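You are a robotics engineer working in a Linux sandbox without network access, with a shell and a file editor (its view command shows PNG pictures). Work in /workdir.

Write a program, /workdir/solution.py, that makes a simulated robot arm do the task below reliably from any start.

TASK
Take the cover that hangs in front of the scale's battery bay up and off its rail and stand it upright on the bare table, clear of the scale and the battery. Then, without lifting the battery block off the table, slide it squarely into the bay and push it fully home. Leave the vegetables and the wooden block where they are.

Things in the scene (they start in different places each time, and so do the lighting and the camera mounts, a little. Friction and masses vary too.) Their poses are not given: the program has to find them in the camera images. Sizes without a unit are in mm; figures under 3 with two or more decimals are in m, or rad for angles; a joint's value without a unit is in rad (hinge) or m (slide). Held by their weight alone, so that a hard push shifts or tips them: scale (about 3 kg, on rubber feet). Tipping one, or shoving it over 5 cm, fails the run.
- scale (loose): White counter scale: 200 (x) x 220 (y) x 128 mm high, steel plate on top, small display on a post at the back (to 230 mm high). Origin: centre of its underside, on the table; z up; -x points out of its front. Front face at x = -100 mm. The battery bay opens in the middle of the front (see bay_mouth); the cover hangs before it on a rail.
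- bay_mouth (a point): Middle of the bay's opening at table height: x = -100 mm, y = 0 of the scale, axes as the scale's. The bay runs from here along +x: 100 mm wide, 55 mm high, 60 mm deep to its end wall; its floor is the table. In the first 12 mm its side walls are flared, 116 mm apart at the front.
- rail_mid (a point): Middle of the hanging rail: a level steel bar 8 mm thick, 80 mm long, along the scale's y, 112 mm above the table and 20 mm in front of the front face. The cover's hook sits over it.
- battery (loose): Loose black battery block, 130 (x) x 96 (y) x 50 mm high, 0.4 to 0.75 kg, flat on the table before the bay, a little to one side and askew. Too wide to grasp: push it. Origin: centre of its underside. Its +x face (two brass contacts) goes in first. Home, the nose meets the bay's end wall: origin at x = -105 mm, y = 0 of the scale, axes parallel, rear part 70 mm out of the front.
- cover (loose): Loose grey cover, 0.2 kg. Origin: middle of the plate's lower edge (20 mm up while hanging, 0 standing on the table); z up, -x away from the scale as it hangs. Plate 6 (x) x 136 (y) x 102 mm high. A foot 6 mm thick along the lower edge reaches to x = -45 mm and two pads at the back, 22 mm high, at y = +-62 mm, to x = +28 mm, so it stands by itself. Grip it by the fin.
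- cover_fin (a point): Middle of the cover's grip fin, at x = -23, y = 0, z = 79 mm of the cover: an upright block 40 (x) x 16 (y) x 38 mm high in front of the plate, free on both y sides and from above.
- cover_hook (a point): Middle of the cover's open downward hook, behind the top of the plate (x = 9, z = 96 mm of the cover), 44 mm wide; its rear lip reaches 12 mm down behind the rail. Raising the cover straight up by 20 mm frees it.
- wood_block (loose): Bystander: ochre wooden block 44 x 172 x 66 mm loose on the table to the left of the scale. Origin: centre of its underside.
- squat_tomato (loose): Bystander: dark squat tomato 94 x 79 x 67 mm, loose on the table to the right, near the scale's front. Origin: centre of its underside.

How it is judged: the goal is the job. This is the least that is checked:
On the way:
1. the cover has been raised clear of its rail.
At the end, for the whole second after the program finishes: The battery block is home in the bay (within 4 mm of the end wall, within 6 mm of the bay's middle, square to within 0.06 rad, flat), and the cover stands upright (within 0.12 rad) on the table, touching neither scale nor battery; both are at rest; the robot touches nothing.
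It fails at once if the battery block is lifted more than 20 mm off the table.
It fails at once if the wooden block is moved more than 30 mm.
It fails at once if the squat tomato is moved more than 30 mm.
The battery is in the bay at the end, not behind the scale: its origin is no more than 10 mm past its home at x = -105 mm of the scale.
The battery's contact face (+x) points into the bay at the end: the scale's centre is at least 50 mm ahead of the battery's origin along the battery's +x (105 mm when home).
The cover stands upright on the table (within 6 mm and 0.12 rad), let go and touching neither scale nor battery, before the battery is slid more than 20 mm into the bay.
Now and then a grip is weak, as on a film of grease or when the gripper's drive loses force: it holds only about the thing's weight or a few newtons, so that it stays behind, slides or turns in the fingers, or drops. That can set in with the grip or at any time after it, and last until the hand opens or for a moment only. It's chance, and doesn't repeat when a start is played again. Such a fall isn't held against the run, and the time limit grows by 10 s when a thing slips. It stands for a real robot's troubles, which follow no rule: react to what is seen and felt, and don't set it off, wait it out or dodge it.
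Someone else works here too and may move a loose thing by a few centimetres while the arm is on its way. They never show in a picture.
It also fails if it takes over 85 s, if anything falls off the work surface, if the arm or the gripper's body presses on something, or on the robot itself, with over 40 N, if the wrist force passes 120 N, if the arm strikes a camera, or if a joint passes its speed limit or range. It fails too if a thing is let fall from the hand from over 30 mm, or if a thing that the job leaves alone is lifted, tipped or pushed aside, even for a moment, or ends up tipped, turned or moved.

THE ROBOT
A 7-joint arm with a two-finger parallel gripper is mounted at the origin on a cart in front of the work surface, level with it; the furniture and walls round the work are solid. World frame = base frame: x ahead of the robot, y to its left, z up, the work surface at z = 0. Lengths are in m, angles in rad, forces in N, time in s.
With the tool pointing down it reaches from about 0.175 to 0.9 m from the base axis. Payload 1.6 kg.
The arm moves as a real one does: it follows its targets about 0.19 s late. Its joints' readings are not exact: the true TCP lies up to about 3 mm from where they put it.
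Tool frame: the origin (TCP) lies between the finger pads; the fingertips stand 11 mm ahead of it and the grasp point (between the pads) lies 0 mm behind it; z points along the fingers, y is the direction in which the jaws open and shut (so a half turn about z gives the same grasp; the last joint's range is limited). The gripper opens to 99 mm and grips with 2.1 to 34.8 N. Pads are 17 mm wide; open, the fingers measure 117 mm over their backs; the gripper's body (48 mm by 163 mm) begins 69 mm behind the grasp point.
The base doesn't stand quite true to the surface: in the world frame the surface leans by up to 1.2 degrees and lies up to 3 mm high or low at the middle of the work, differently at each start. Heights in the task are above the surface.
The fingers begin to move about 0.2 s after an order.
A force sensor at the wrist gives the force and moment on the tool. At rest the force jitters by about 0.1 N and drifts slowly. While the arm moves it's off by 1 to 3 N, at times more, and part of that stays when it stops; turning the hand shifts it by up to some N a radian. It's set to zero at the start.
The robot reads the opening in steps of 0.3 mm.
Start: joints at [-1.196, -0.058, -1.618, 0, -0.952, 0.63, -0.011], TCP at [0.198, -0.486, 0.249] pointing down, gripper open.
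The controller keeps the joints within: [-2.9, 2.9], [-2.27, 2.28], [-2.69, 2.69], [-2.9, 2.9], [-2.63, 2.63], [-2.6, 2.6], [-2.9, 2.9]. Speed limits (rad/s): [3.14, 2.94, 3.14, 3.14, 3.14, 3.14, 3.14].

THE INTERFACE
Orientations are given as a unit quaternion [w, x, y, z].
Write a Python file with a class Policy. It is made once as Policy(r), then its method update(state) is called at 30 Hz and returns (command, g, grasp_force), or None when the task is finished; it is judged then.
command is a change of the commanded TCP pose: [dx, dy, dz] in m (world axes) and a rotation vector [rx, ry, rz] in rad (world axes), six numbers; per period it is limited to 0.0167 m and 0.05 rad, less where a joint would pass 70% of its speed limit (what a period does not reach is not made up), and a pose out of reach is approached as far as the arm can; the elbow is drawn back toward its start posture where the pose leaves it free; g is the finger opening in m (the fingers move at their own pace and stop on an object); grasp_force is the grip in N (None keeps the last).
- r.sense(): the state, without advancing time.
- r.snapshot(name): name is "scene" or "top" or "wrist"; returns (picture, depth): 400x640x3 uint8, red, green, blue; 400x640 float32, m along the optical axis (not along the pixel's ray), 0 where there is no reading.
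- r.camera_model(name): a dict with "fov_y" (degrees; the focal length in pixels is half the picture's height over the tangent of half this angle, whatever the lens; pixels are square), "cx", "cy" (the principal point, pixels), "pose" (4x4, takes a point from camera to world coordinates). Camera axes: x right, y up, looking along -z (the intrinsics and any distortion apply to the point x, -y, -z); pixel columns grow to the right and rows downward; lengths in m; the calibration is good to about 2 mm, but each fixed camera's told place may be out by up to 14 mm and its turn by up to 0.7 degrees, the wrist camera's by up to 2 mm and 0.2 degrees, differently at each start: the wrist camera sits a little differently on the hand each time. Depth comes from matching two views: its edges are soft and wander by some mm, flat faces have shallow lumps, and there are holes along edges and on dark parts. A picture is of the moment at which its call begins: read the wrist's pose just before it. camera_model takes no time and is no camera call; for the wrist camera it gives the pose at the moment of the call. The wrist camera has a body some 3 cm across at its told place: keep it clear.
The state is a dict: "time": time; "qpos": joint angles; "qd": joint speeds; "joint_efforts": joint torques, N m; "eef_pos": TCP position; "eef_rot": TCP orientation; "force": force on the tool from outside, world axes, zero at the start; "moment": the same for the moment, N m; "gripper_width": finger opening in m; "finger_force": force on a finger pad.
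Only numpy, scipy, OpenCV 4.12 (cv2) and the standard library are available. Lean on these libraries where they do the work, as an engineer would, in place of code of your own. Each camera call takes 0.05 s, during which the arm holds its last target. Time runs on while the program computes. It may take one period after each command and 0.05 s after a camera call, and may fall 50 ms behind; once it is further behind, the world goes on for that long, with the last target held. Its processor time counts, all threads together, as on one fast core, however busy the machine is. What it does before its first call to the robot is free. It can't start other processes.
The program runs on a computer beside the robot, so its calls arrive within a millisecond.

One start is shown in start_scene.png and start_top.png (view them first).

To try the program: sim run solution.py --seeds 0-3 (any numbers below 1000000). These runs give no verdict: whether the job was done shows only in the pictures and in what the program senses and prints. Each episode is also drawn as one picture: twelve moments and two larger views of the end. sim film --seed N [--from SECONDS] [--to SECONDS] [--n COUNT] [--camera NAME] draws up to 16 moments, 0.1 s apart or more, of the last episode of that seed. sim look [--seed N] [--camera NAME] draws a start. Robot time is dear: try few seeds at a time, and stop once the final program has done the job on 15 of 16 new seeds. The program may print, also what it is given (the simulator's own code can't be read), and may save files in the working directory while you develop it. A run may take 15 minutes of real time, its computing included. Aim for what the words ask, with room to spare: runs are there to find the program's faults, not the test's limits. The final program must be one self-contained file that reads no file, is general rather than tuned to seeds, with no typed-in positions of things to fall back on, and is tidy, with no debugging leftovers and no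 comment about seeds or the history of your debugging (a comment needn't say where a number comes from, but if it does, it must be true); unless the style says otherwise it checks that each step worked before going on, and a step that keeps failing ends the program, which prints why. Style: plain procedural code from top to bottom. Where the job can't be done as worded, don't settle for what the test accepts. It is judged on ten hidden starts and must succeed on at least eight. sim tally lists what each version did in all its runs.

View /workdir/start_scene.png

View /workdir/start_top.png

```bash
cd /workdir; ls -la; sim --help; sim run --help; sim look --help; sim film --help; nproc; python3 -c "import numpy, scipy, cv2; print(numpy.__version__, scipy.__version__, cv2.__version__)"; python3 -c "import matplotlib"
```

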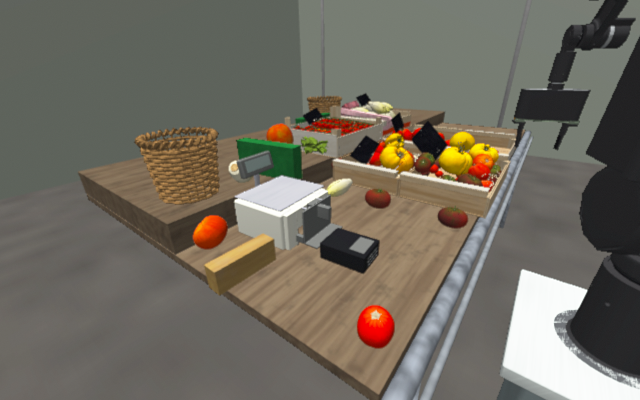

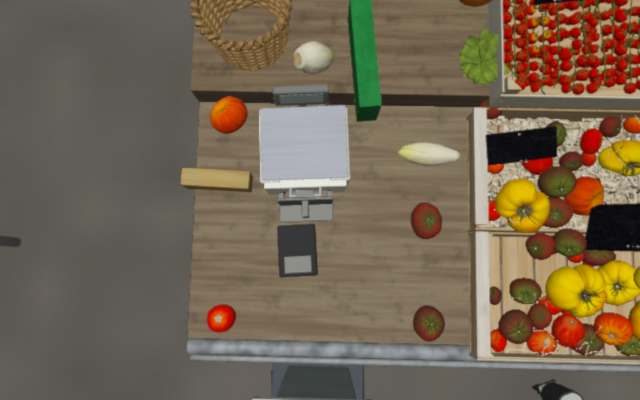

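```text
total 616
drwxr-xr-x  3 agent agent   4096 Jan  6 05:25 .
drwxr-xr-x 23 root  root    4096 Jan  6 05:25 ..
drwxr-xr-x  2 agent agent   4096 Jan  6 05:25 pics
-rw-r--r--  1 agent agent 301992 Jan  1  1970 start_scene.png
-rw-r--r--  1 agent agent 312202 Jan  1  1970 start_top.png
usage: sim [-h] {run,look,film,tally} ...

positional arguments:
  {run,look,film,tally}

options:
  -h, --help            show this help message and exit
usage: sim run [-h] [--seeds SEEDS] [--film] program

positional arguments:
  program

options:
  -h, --help     show this help message and exit
  --seeds SEEDS
  --film
usage: sim look [-h] [--seed SEED] [--camera CAMERA]

options:
  -h, --help       show this help message and exit
  --seed SEED
  --camera CAMERA
usage: sim film [-h] [--seed SEED] [--from START] [--to STOP] [--n N]
                [--camera CAMERA]

options:
  -h, --help       show this help message and exit
  --seed SEED
  --from START
  --to STOP
  --n N
  --camera CAMERA
4
2.3.5 1.16.1 4.12.0
Traceback (most recent call last):
  File "<string>", line 1, in <module>
    import matplotlib
ModuleNotFoundError: No module named 'matplotlib'
```

```bash
cd /workdir; mkdir -p d; cat > cap.py <<'E'
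import numpy as np, pickle, time, os
class Policy:
    def __init__(s,r):
        s.r=r
        out={'st':r.sense()}
        for n in ('scene','top','wrist'):
            out[n]=(r.camera_model(n),)+tuple(r.snapshot(n))
            print(n,out[n][0])
        print(out['st'])
        k=len([f for f in os.listdir('/workdir/d') if f.startswith('cap')])
        pickle.dump(out,open('/workdir/d/cap%d.pkl'%k,'wb'))
    def update(s,st): return None
E
time sim run cap.py --seeds 0; ls d pics; sim look --seed 1
```

```text
seed 0: ran (1.45 s)
  peaks (forces smoothed over 0.04 s; joint_speed as a share of its limit): {'wrist_N': 0.01, 'joint_speed': 0.0}
  printed:
    scene {'fov_y': 70.09192300431314, 'cx': 319.27857713227115, 'cy': 198.20021746498603, 'pose': array([[-0.8233521 ,  0.2237132 , -0.52157811,  0.18073044],
           [-0.56676556, -0.37182911,  0.73520059,  0.58209057],
           [-0.02946385,  0.90094146,  0.43293921,  0.45496864],
           [ 0.        ,  0.        ,  0.        ,  1.        ]])}
    top {'fov_y': 40.6638921798048, 'cx': 316.77374745641123, 'cy': 202.76341447377334, 'pose': array([[-0.00303435,  0.99378665, -0.11126041,  0.50938163],
           [-0.99994688, -0.00411128, -0.0094512 , -0.00835562],
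           [-0.0098499 ,  0.11122582,  0.99374634,  1.40677391],
           [ 0.        ,  0.        ,  0.        ,  1.        ]])}
    wrist {'fov_y': 56.580370264064456, 'cx': 316.10184281648037, 'cy': 197.26893071328567, 'pose': array([[-9.26965177e-01,  3.57402762e-01,  1.14012395e-01,
             2.30775485e-01],
           [-3.75147344e-01, -8.82975728e-01, -2.82167210e-01,
            -5.62170502e-01],
           [-1.77162419e-04, -3.04330625e-01,  9.52566449e-01,
             3.89313610e-01],
           [ 0.00000000e+00,  0.00000000e+00,  0.00000000e+00,
             1.00000000e+00]])}
    {'time': 0.0, 'qpos': array([-1.19630159e+00, -5.75924424e-02, -1.61771071e+00,  6.47852277e-05,
           -9.51957177e-01,  6.29806500e-01, -1.12922275e-02]), 'qd': array([-0.00399855, -0.00172911, -0.00232097, -0.00038894,  0.0007832 ,
            0.00613548,  0.00025649]), 'joint_efforts': array([-1.74123655e-01, -2.01711840e+01,  2.24072133e+01, -5.59378036e-01,
            1.52258879e+00, -1.47562970e-02,  5.16666783e-02]), 'eef_pos': array([ 0.19754608, -0.48629834,  0.2494557 ]), 'eef_rot': array([-1.00678479e-04,  5.58440222e-01,  8.29544753e-01,  1.08788506e-04]), 'force': array([0., 0., 0.]), 'moment': array([-0.00166714, -0.00107837, -0.00250765]), 'finger_force': 0.0, 'gripper_width': 0.099209}
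1 run
d:
cap0.pkl

pics:
picture: /workdir/pics/look_1.png

real	0m6.809s
user	0m0.029s
sys	0m0.000s
```

```bash
cd /workdir; for s in 2 3 4 5 6 7; do sim look --seed $s --camera top; done; ls pics; python3 -c "
import pickle,cv2,numpy as np
o=pickle.load(open('d/cap0.pkl','rb'))
rows=[]
for n in ('scene','top','wrist'):
    c,i,d=o[n]
    lo,hi=np.percentile(d[d>0],[2,70])
    dd=cv2.applyColorMap(np.clip((d-lo)/(hi-lo)*255,0,255).astype('u1'),cv2.COLORMAP_TURBO);dd[d==0]=0
    rows.append(np.hstack([i[...,::-1],dd]))
cv2.imwrite('d/v.png',np.vstack(rows))
"
```

View /workdir/d/v.png

View /workdir/pics/look_1.png

```text
picture: /workdir/pics/look_2.png
picture: /workdir/pics/look_3.png
picture: /workdir/pics/look_4.png
picture: /workdir/pics/look_5.png
picture: /workdir/pics/look_6.png
picture: /workdir/pics/look_7.png
look_1.png
look_2.png
look_3.png
look_4.png
look_5.png
look_6.png
look_7.png
```

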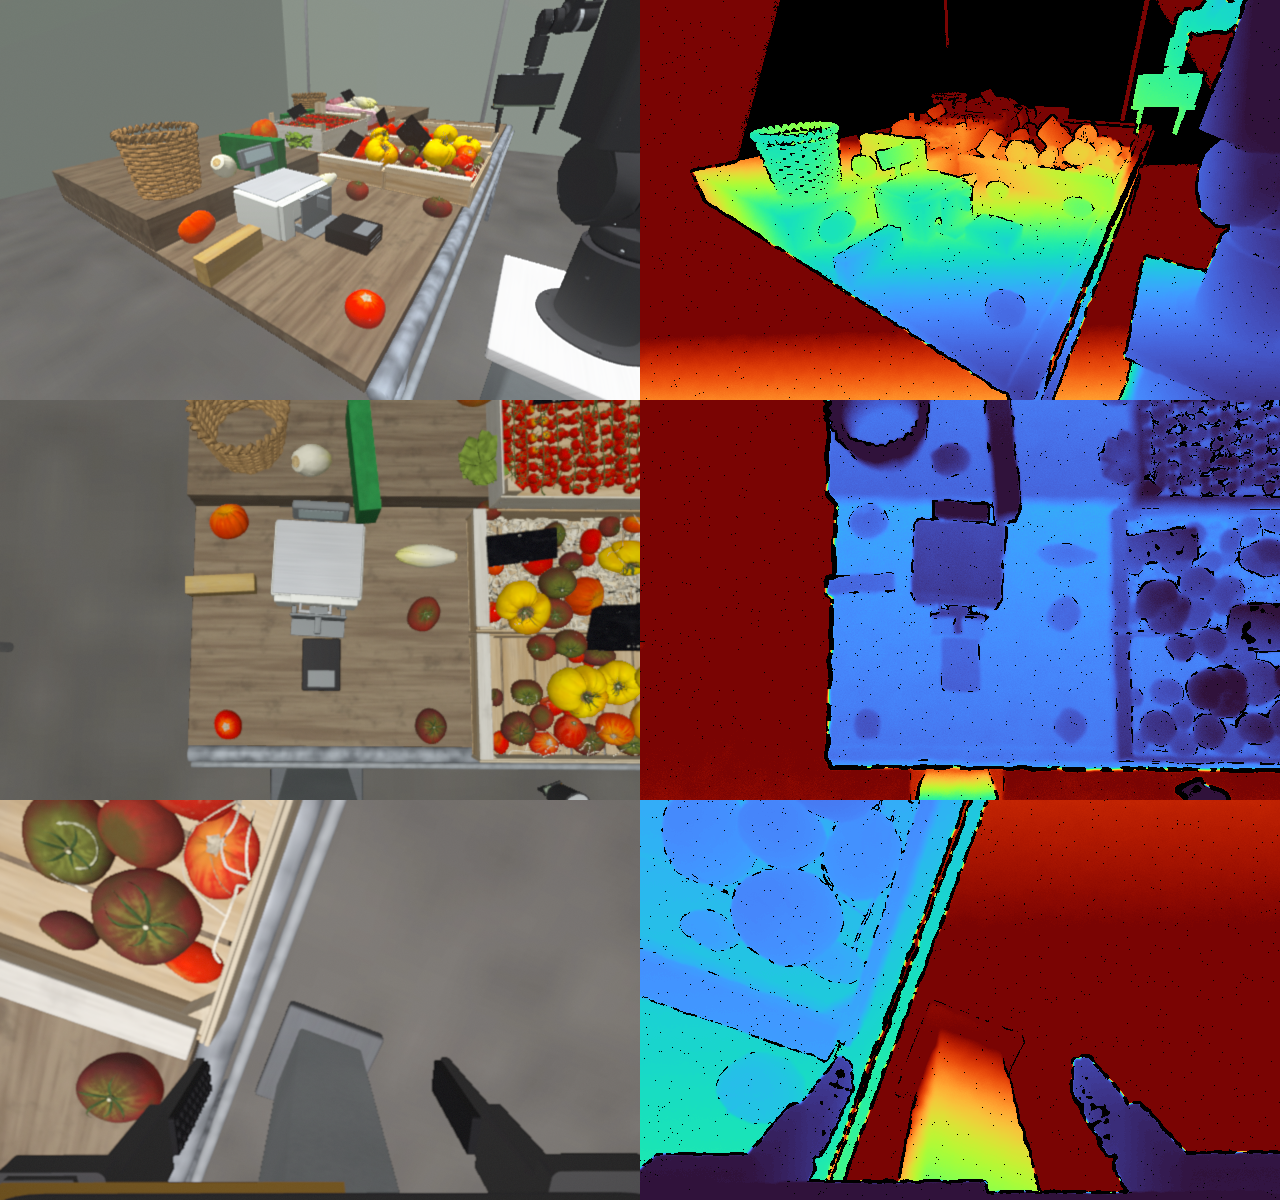

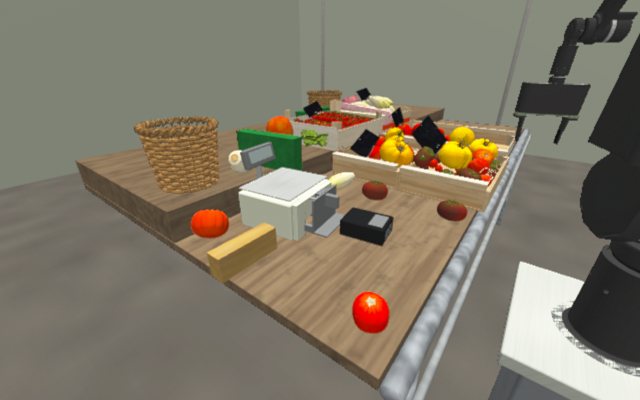

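```bash
cd /workdir; python3 -c "
import cv2,numpy as np
im=[cv2.resize(cv2.imread('pics/look_%d.png'%s)[60:380,160:500],None,fx=1.5,fy=1.5) for s in range(2,8)]
cv2.imwrite('d/v.png',np.vstack([np.hstack(im[:3]),np.hstack(im[3:])]))
import pickle
from scipy.spatial.transform import Rotation as R
o=pickle.load(open('d/cap0.pkl','rb'))
st=o['st'];T=np.eye(4);T[:3,:3]=R.from_quat(st['eef_rot'],scalar_first=True).as_matrix();T[:3,3]=st['eef_pos']
np.set_printoptions(precision=4,suppress=True)
print(T);print(np.linalg.inv(T)@o['wrist'][0]['pose'])
"
```

View /workdir/d/v.png

```text
[[-0.3763  0.9265 -0.      0.1975]
 [ 0.9265  0.3763  0.0003 -0.4863]
 [ 0.0003  0.0001 -1.      0.2495]
 [ 0.      0.      0.      1.    ]]
[[ 0.0012 -0.9527 -0.3041 -0.0828]
 [-1.     -0.0011 -0.0005  0.0022]
 [ 0.0001  0.3041 -0.9527 -0.1399]
 [ 0.      0.      0.      1.    ]]
```

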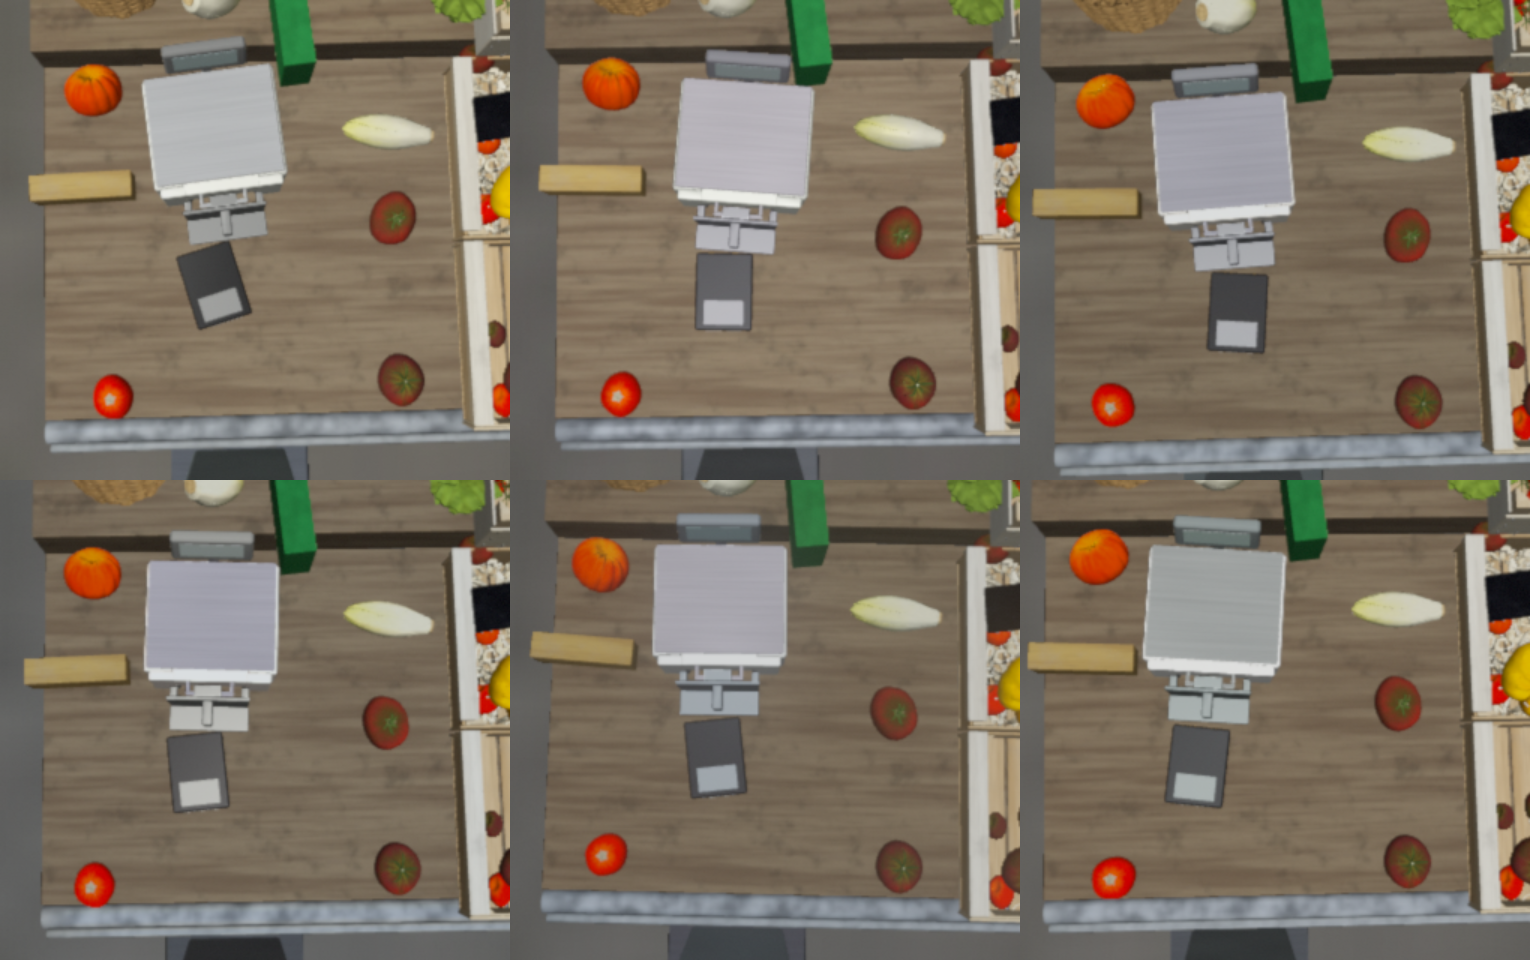

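```bash
cd /workdir; cat > util.py <<'E'
import pickle,cv2,numpy as np
np.set_printoptions(precision=4,suppress=True,linewidth=150)
def cloud(c,d):
    f=200/np.tan(np.radians(c['fov_y'])/2)
    v,u=np.mgrid[:400,:640]
    P=np.stack([(u-c['cx'])/f*d,-(v-c['cy'])/f*d,-d],-1)
    return P@c['pose'][:3,:3].T+c['pose'][:3,3]
def ortho(P,col,x0,x1,y0,y1,res,z0=-.01,z1=.15,grid=.05):
    H=int((x1-x0)/res);W=int((y1-y0)/res)
    r=((x1-P[:,0])/res).astype(int);c=((y1-P[:,1])/res).astype(int)
    k=(r>=0)&(r<H)&(c>=0)&(c<W);o=np.argsort(P[k,2])
    a=np.zeros((H,W,3),'u1');b=a.copy()
    a[r[k][o],c[k][o]]=col[k][o][:,::-1]
    b[r[k][o],c[k][o]]=cv2.applyColorMap(np.clip((P[k,2][o]-z0)/(z1-z0)*255,0,255).astype('u1')[:,None],cv2.COLORMAP_TURBO)[:,0]
    return a,b
E
python3 -c "
from util import *
o=pickle.load(open('d/cap0.pkl','rb'))
c,i,d=o['top'];P=cloud(c,d)[d>0]
a,b=ortho(P,i[d>0],.1,1.0,-.6,.4,.003)
im=cv2.resize(np.hstack([a,b]),None,fx=2.4,fy=2.4,interpolation=0)
for x in np.arange(.2,1,.1):
    r=int((1-x)/.003*2.4);cv2.line(im,(0,r),(2000,r),(255,255,255),1);cv2.putText(im,'%.1f'%x,(0,r),0,.5,(255,255,255))
for y in np.arange(-.5,.4,.1):
    r=int((.4-y)/.003*2.4);cv2.line(im,(r,0),(r,2000),(255,255,255),1);cv2.putText(im,'%.1f'%y,(r,20),0,.5,(255,255,255))
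cv2.imwrite('d/v.png',im)
"
```

View /workdir/d/v.png

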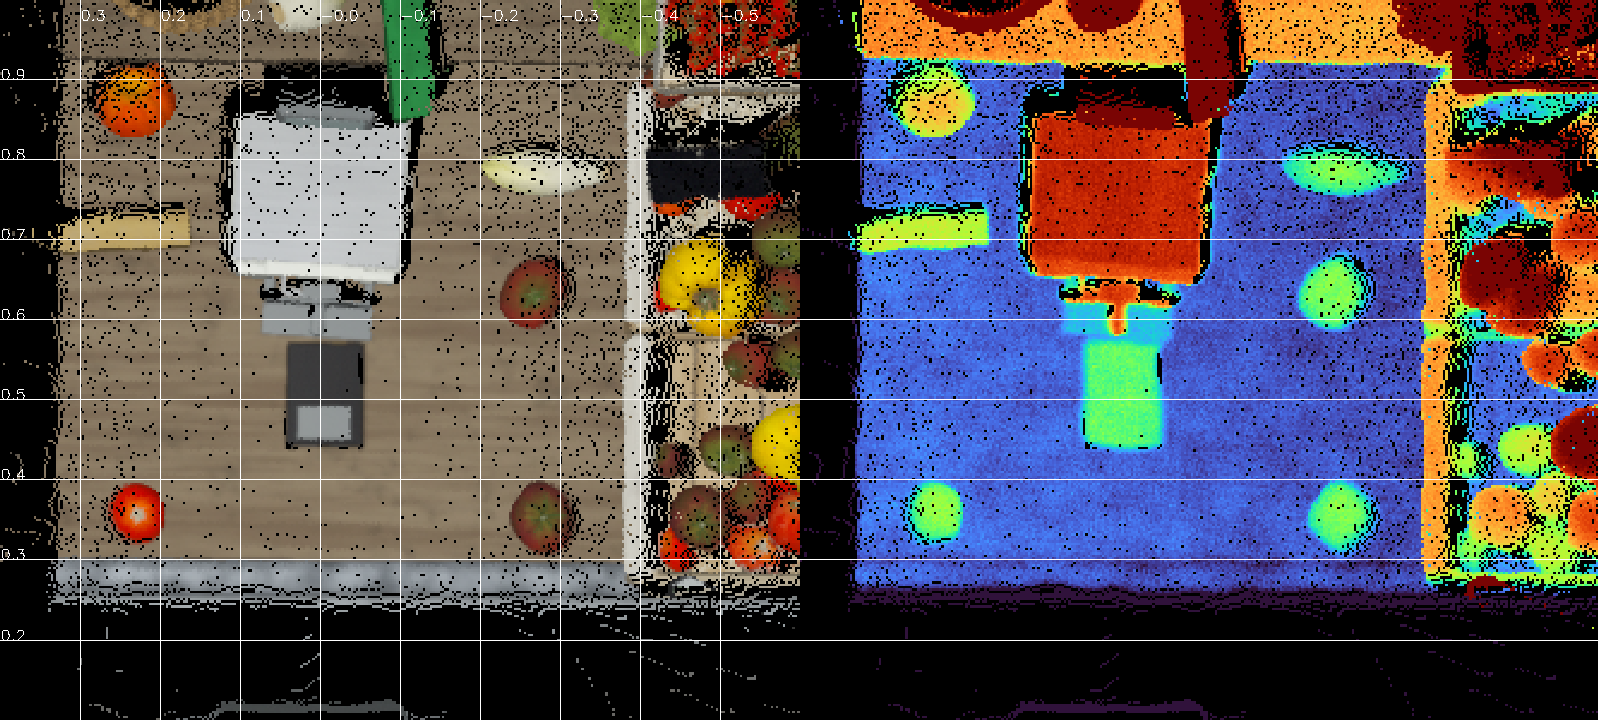

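```bash
cd /workdir; cat > ex1.py <<'E'
import numpy as np, pickle, time, os
from scipy.spatial.transform import Rotation as R
np.set_printoptions(precision=4,suppress=True,linewidth=150)
def ori(yaw,tilt=0):
    return R.from_euler('z',yaw)*R.from_euler('y',np.pi-tilt)
class Policy:
    def __init__(s,r):
        s.r=r; st=r.sense(); s.p=st['eef_pos'].copy(); s.q=R.from_quat(st['eef_rot'],scalar_first=True); s.g=s.run(); s.log=[]
    def move(s,p,q,v=.3,w=.9):
        p0,q0=s.p.copy(),s.q; rv=(q*q0.inv()).as_rotvec(); d=np.array(p)-p0
        n=int(30*max(1.5*np.linalg.norm(d)/v,1.5*np.linalg.norm(rv)/w,.3))
        t=np.linspace(0,1,n+1); u=np.diff(3*t*t-2*t**3)
        for k in u: yield np.r_[d*k,rv*k]
        s.p,s.q=np.array(p),q
        for k in range(24):
            yield np.zeros(6)
            if k%6==5: print('   ',k,s.st['eef_pos']-s.p,(R.from_quat(s.st['eef_rot'],scalar_first=True)*q.inv()).as_rotvec(),s.st['force'])
        print(s.st['time'],s.st['qpos'])
    def run(s):
        out=[]
        for p,q in [((.3,-.35,.33),ori(-.7)),((.42,0,.27),ori(0,.35)),((.50,0,.18),ori(0,.55)),((.60,0,.17),ori(0)),((.5,0,.13),ori(0)),((.5,.1,.14),ori(1.57)),((.5,-.1,.14),ori(-1.57)),((.5,.2,.14),ori(0))]:
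            yield from s.move(p,q)
            out.append((s.r.sense(),s.r.camera_model('wrist'))+tuple(s.r.snapshot('wrist')))
        pickle.dump(out,open('/workdir/d/ex1.pkl','wb'))
    def update(s,st):
        s.st=st
        c=next(s.g,None)
        return None if c is None else (c,.099,None)
E
sim run ex1.py --seeds 0; python3 -c "
from util import *
o=pickle.load(open('d/ex1.pkl','rb'))
im=[x[2][...,::-1] for x in o]
cv2.imwrite('d/v.png',np.vstack([np.hstack(im[i:i+2]) for i in range(0,8,2)]))
"; ls pics
```

View /workdir/d/v.png

```text
seed 0: ran (23.37 s)
  peaks (forces smoothed over 0.04 s; joint_speed as a share of its limit): {'wrist_N': 1.05, 'joint_speed': 0.41}
  printed:
        5 [-0.001  -0.0018 -0.0002] [-0.0021 -0.0019 -0.0064] [-2.9875  0.2864 -0.2298]
        11 [-0.0006 -0.0005 -0.0005] [ 0.0004  0.0002 -0.0018] [-3.4736 -0.1604 -0.0558]
        17 [-0.0003 -0.0003 -0.0003] [ 0.0003  0.0002 -0.0009] [-3.4038 -0.1033 -0.0416]
        23 [-0.0001 -0.0002 -0.0002] [ 0.0003  0.0001 -0.0003] [-3.3339 -0.1018 -0.1684]
    1.7333 [-0.8755 -0.2337 -1.6137  0.0001 -1.0613  0.7006 -0.1752]
        5 [-0.001  -0.0009  0.0007] [ 0.0011  0.0006 -0.0015] [-6.4571 -3.0318 -1.9144]
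        11 [-0.0002 -0.0006  0.0002] [ 0.0002 -0.0002 -0.0012] [-6.6922 -3.0367 -2.0718]
        17 [-0.     -0.0004  0.0001] [ 0.     -0.0002 -0.0007] [-6.6197 -2.9594 -1.8978]
        23 [ 0.     -0.0002  0.    ] [-0.     -0.0003 -0.0002] [-6.639  -2.8808 -2.1217]
    4.45 [-0.0217 -0.6715 -2.0694  0.0074 -1.0487  0.3448 -0.0214]
        5 [-0.0043 -0.0004 -0.0007] [-0.0006  0.0143 -0.0002] [-5.5644 -3.1244 -3.8345]
        11 [ 0.0003 -0.0003  0.0017] [-0.0005 -0.0016 -0.0001] [-6.1417 -3.168  -3.0611]
        17 [ 0.0003 -0.0002  0.0011] [-0.0002 -0.002  -0.0001] [-6.1074 -3.0134 -3.0523]
        23 [ 0.0001 -0.0001  0.0005] [-0.0001 -0.0011 -0.0001] [-5.9224 -3.146  -2.9375]
    5.9 [-0.0211 -0.5692 -2.2489  0.0138 -0.8241  0.0868 -0.0265]
        5 [-0.0003  0.0003 -0.004 ] [ 0.0012 -0.0064  0.0001] [-6.8735 -3.2964 -0.2908]
        11 [-0.0004  0.0001  0.0007] [ 0.0004 -0.0031  0.0002] [-7.2123 -2.772  -0.3986]
        17 [0.     0.     0.0016] [ 0.0001 -0.0031  0.0001] [-7.0251 -2.9676 -0.1455]
        23 [-0.0001 -0.      0.0003] [ 0.     -0.0006  0.0001] [-7.0178 -3.0147 -0.1962]
    7.65 [-0.01    0.1734 -1.5408  0.     -0.8298  0.5969 -0.0101]
        5 [0.0029 0.0006 0.0031] [-0.0001 -0.0013  0.0009] [-8.0033 -3.2682 -0.0516]
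        11 [0.0013 0.0001 0.0004] [-0.0001 -0.0006  0.0003] [-7.0113 -3.401  -0.501 ]
        17 [ 0.0002 -0.0001 -0.0007] [-0.0001  0.0012  0.    ] [-7.1629 -2.9584 -0.1227]
        23 [ 0.0001 -0.0001 -0.0002] [-0.0001  0.0001 -0.    ] [-7.141  -3.1439  0.2355]
    9.0333 [-0.012  -0.0427 -1.8367 -0.0001 -0.8829  0.4647 -0.012 ]
        5 [-0.0002 -0.0006 -0.    ] [-0.0001  0.0001 -0.0041] [ -5.0889 -12.748   -0.3192]
        11 [-0.     -0.0004 -0.    ] [-0.0001 -0.     -0.0005] [ -4.8822 -12.665   -0.1417]
        17 [ 0.     -0.0003  0.    ] [-0.0001 -0.0001  0.    ] [ -4.8557 -12.6653  -0.269 ]
        23 [ 0.     -0.0002  0.    ] [ 0.0002 -0.0001  0.    ] [ -4.8879 -12.5426  -0.0866]
    12.4833 [ 0.1853 -0.0274 -1.8021  0.0002 -0.8828  0.484  -1.3848]
        5 [-0.      0.0001 -0.    ] [-0.      0.0001  0.002 ] [ 2.2892 -0.6348 -0.0107]
        11 [ 0. -0.  0.] [-0.0002  0.      0.0002] [ 2.473  -0.5468 -0.0196]
        17 [ 0.     -0.0001  0.    ] [-0.0002  0.0001  0.    ] [ 2.3736 -0.7659  0.0089]
        23 [ 0.     -0.0001  0.    ] [-0.0003  0.0001 -0.    ] [ 2.4088 -0.6706  0.0397]
    18.5667 [-0.209  -0.0272 -1.8019 -0.0003 -0.8828  0.4841  1.361 ]
        5 [-0.0001 -0.001  -0.0001] [-0.0004 -0.0002 -0.0039] [-7.1514 -2.6111  0.2084]
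        11 [ 0.0001 -0.0005  0.0001] [-0.0003 -0.0005 -0.0007] [-7.1124 -2.7565 -0.1293]
        17 [ 0.0001 -0.0003  0.0001] [-0.0003 -0.0004 -0.0002] [-6.9784 -2.7404 -0.1171]
        23 [ 0.0001 -0.0002  0.    ] [-0.0003 -0.0003  0.    ] [-7.0295 -2.8194 -0.1203]
    22.0167 [ 0.3693  0.0454 -1.7317 -0.0004 -0.8585  0.5057  0.3694]
seed 0 drawn, picture: /workdir/pics/film_2_0.png
1 run
film_2_0.png
look_1.png
look_2.png
look_3.png
look_4.png
look_5.png
look_6.png
look_7.png
```

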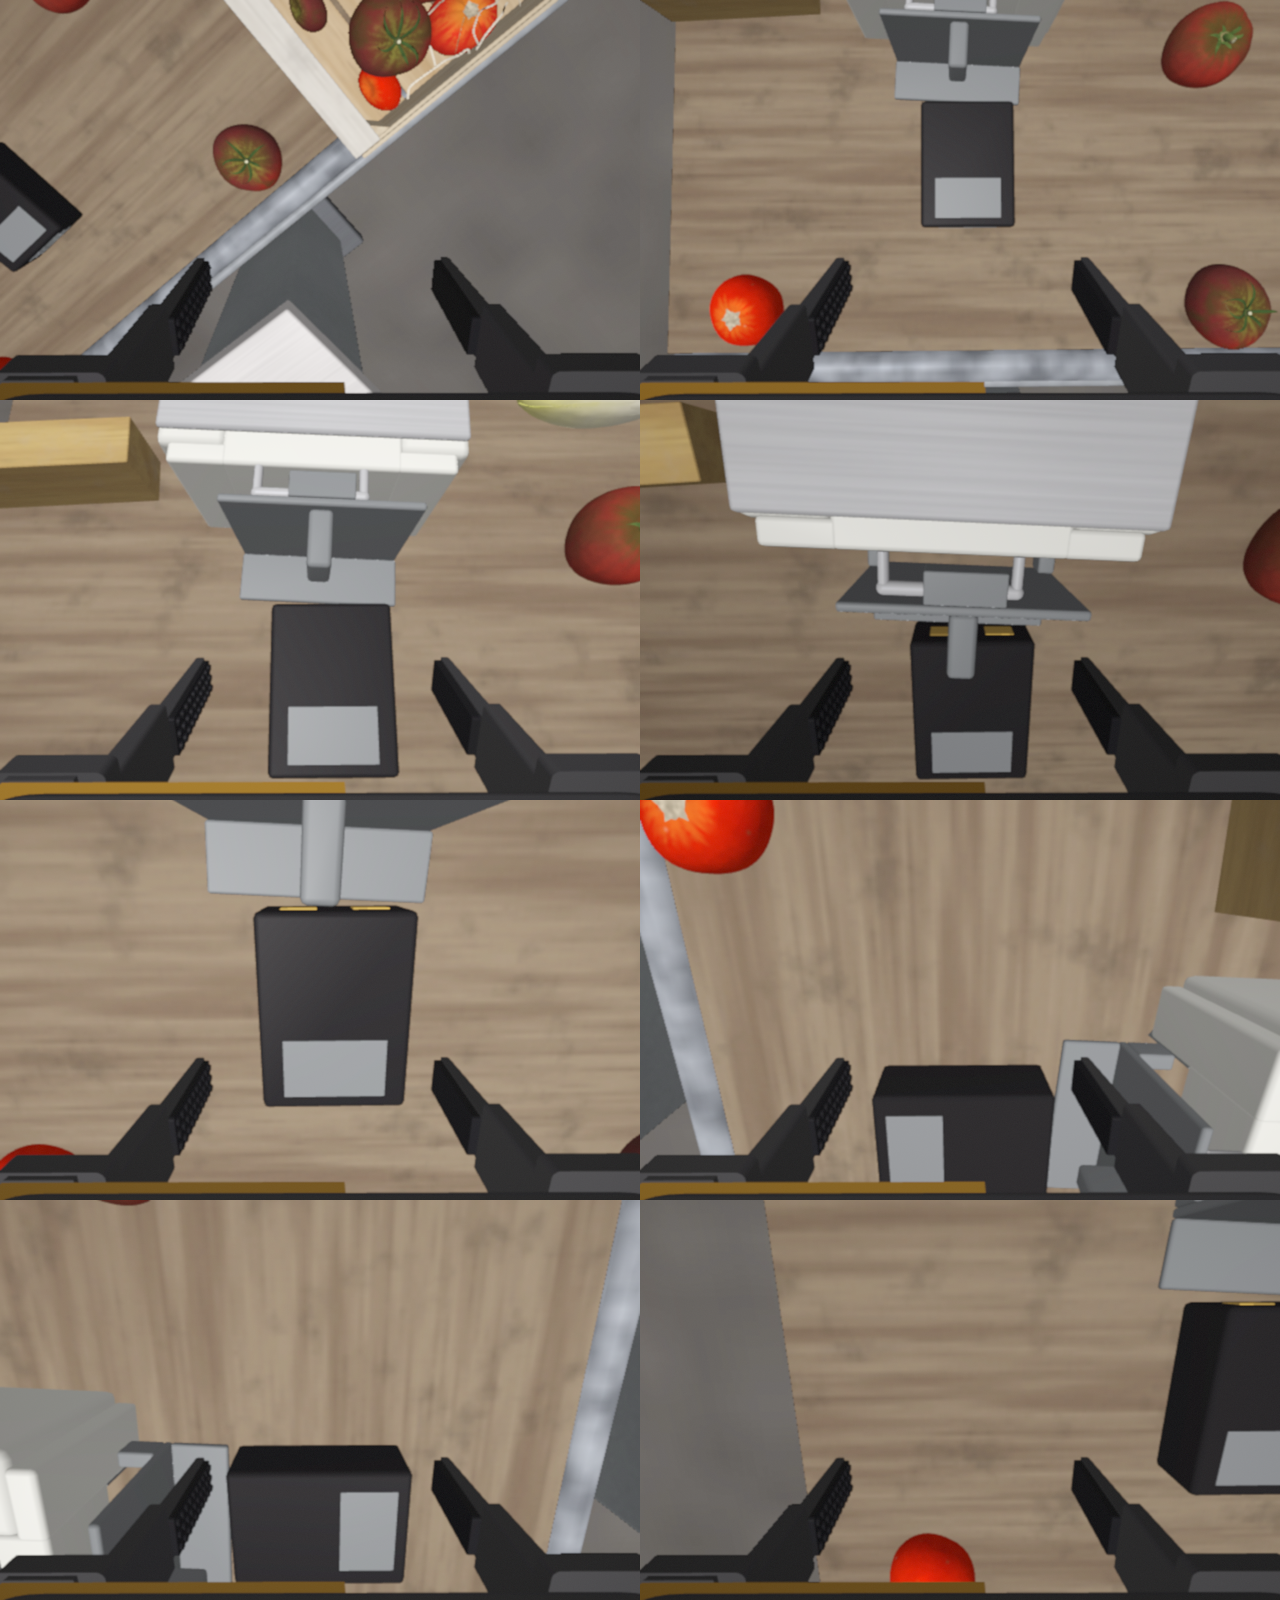

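```bash
cd /workdir; python3 -c "
from util import *
o=pickle.load(open('d/ex1.pkl','rb'))
rows=[]
for k in (2,3,4):
    st,c,i,d=o[k];P=cloud(c,d)
    hz=cv2.applyColorMap(np.clip((P[...,2]+.01)/.15*255,0,255).astype('u1'),cv2.COLORMAP_TURBO);hz[d==0]=0
    Q=P[d>0];col=i[d>0]
    a,b=ortho(Q,col,.42,.72,-.15,.15,.00075)
    # side view
    s=np.zeros((400,560,3),'u1');m=abs(Q[:,1])<.06
    r=(370-Q[m,2]/.0005).astype(int);cc=((Q[m,0]-.42)/.0005).astype(int);kk=(r>=0)&(r<400)&(cc>=0)&(cc<560);s[r[kk],cc[kk]]=255
    rows.append(np.hstack([hz,b[:400,:400],s]))
    t=Q[abs(Q[:,2])<.012];A=np.c_[t[:,:2],np.ones(len(t))];w=np.linalg.lstsq(A,t[:,2],rcond=None)[0];print(w,np.std(A@w-t[:,2]), w@[.55,0,1])
cv2.imwrite('d/v.png',np.vstack(rows))
"
```

View /workdir/d/v.png

View /workdir/pics/film_2_0.png

```text
[0.0009 0.0076 0.0041] 0.000940298822742553 0.004537988182008299
[0.0005 0.0119 0.0044] 0.0009085834178791327 0.004725916112021206
[0.0004 0.0119 0.0046] 0.0007976792699256177 0.004809321697916105
```

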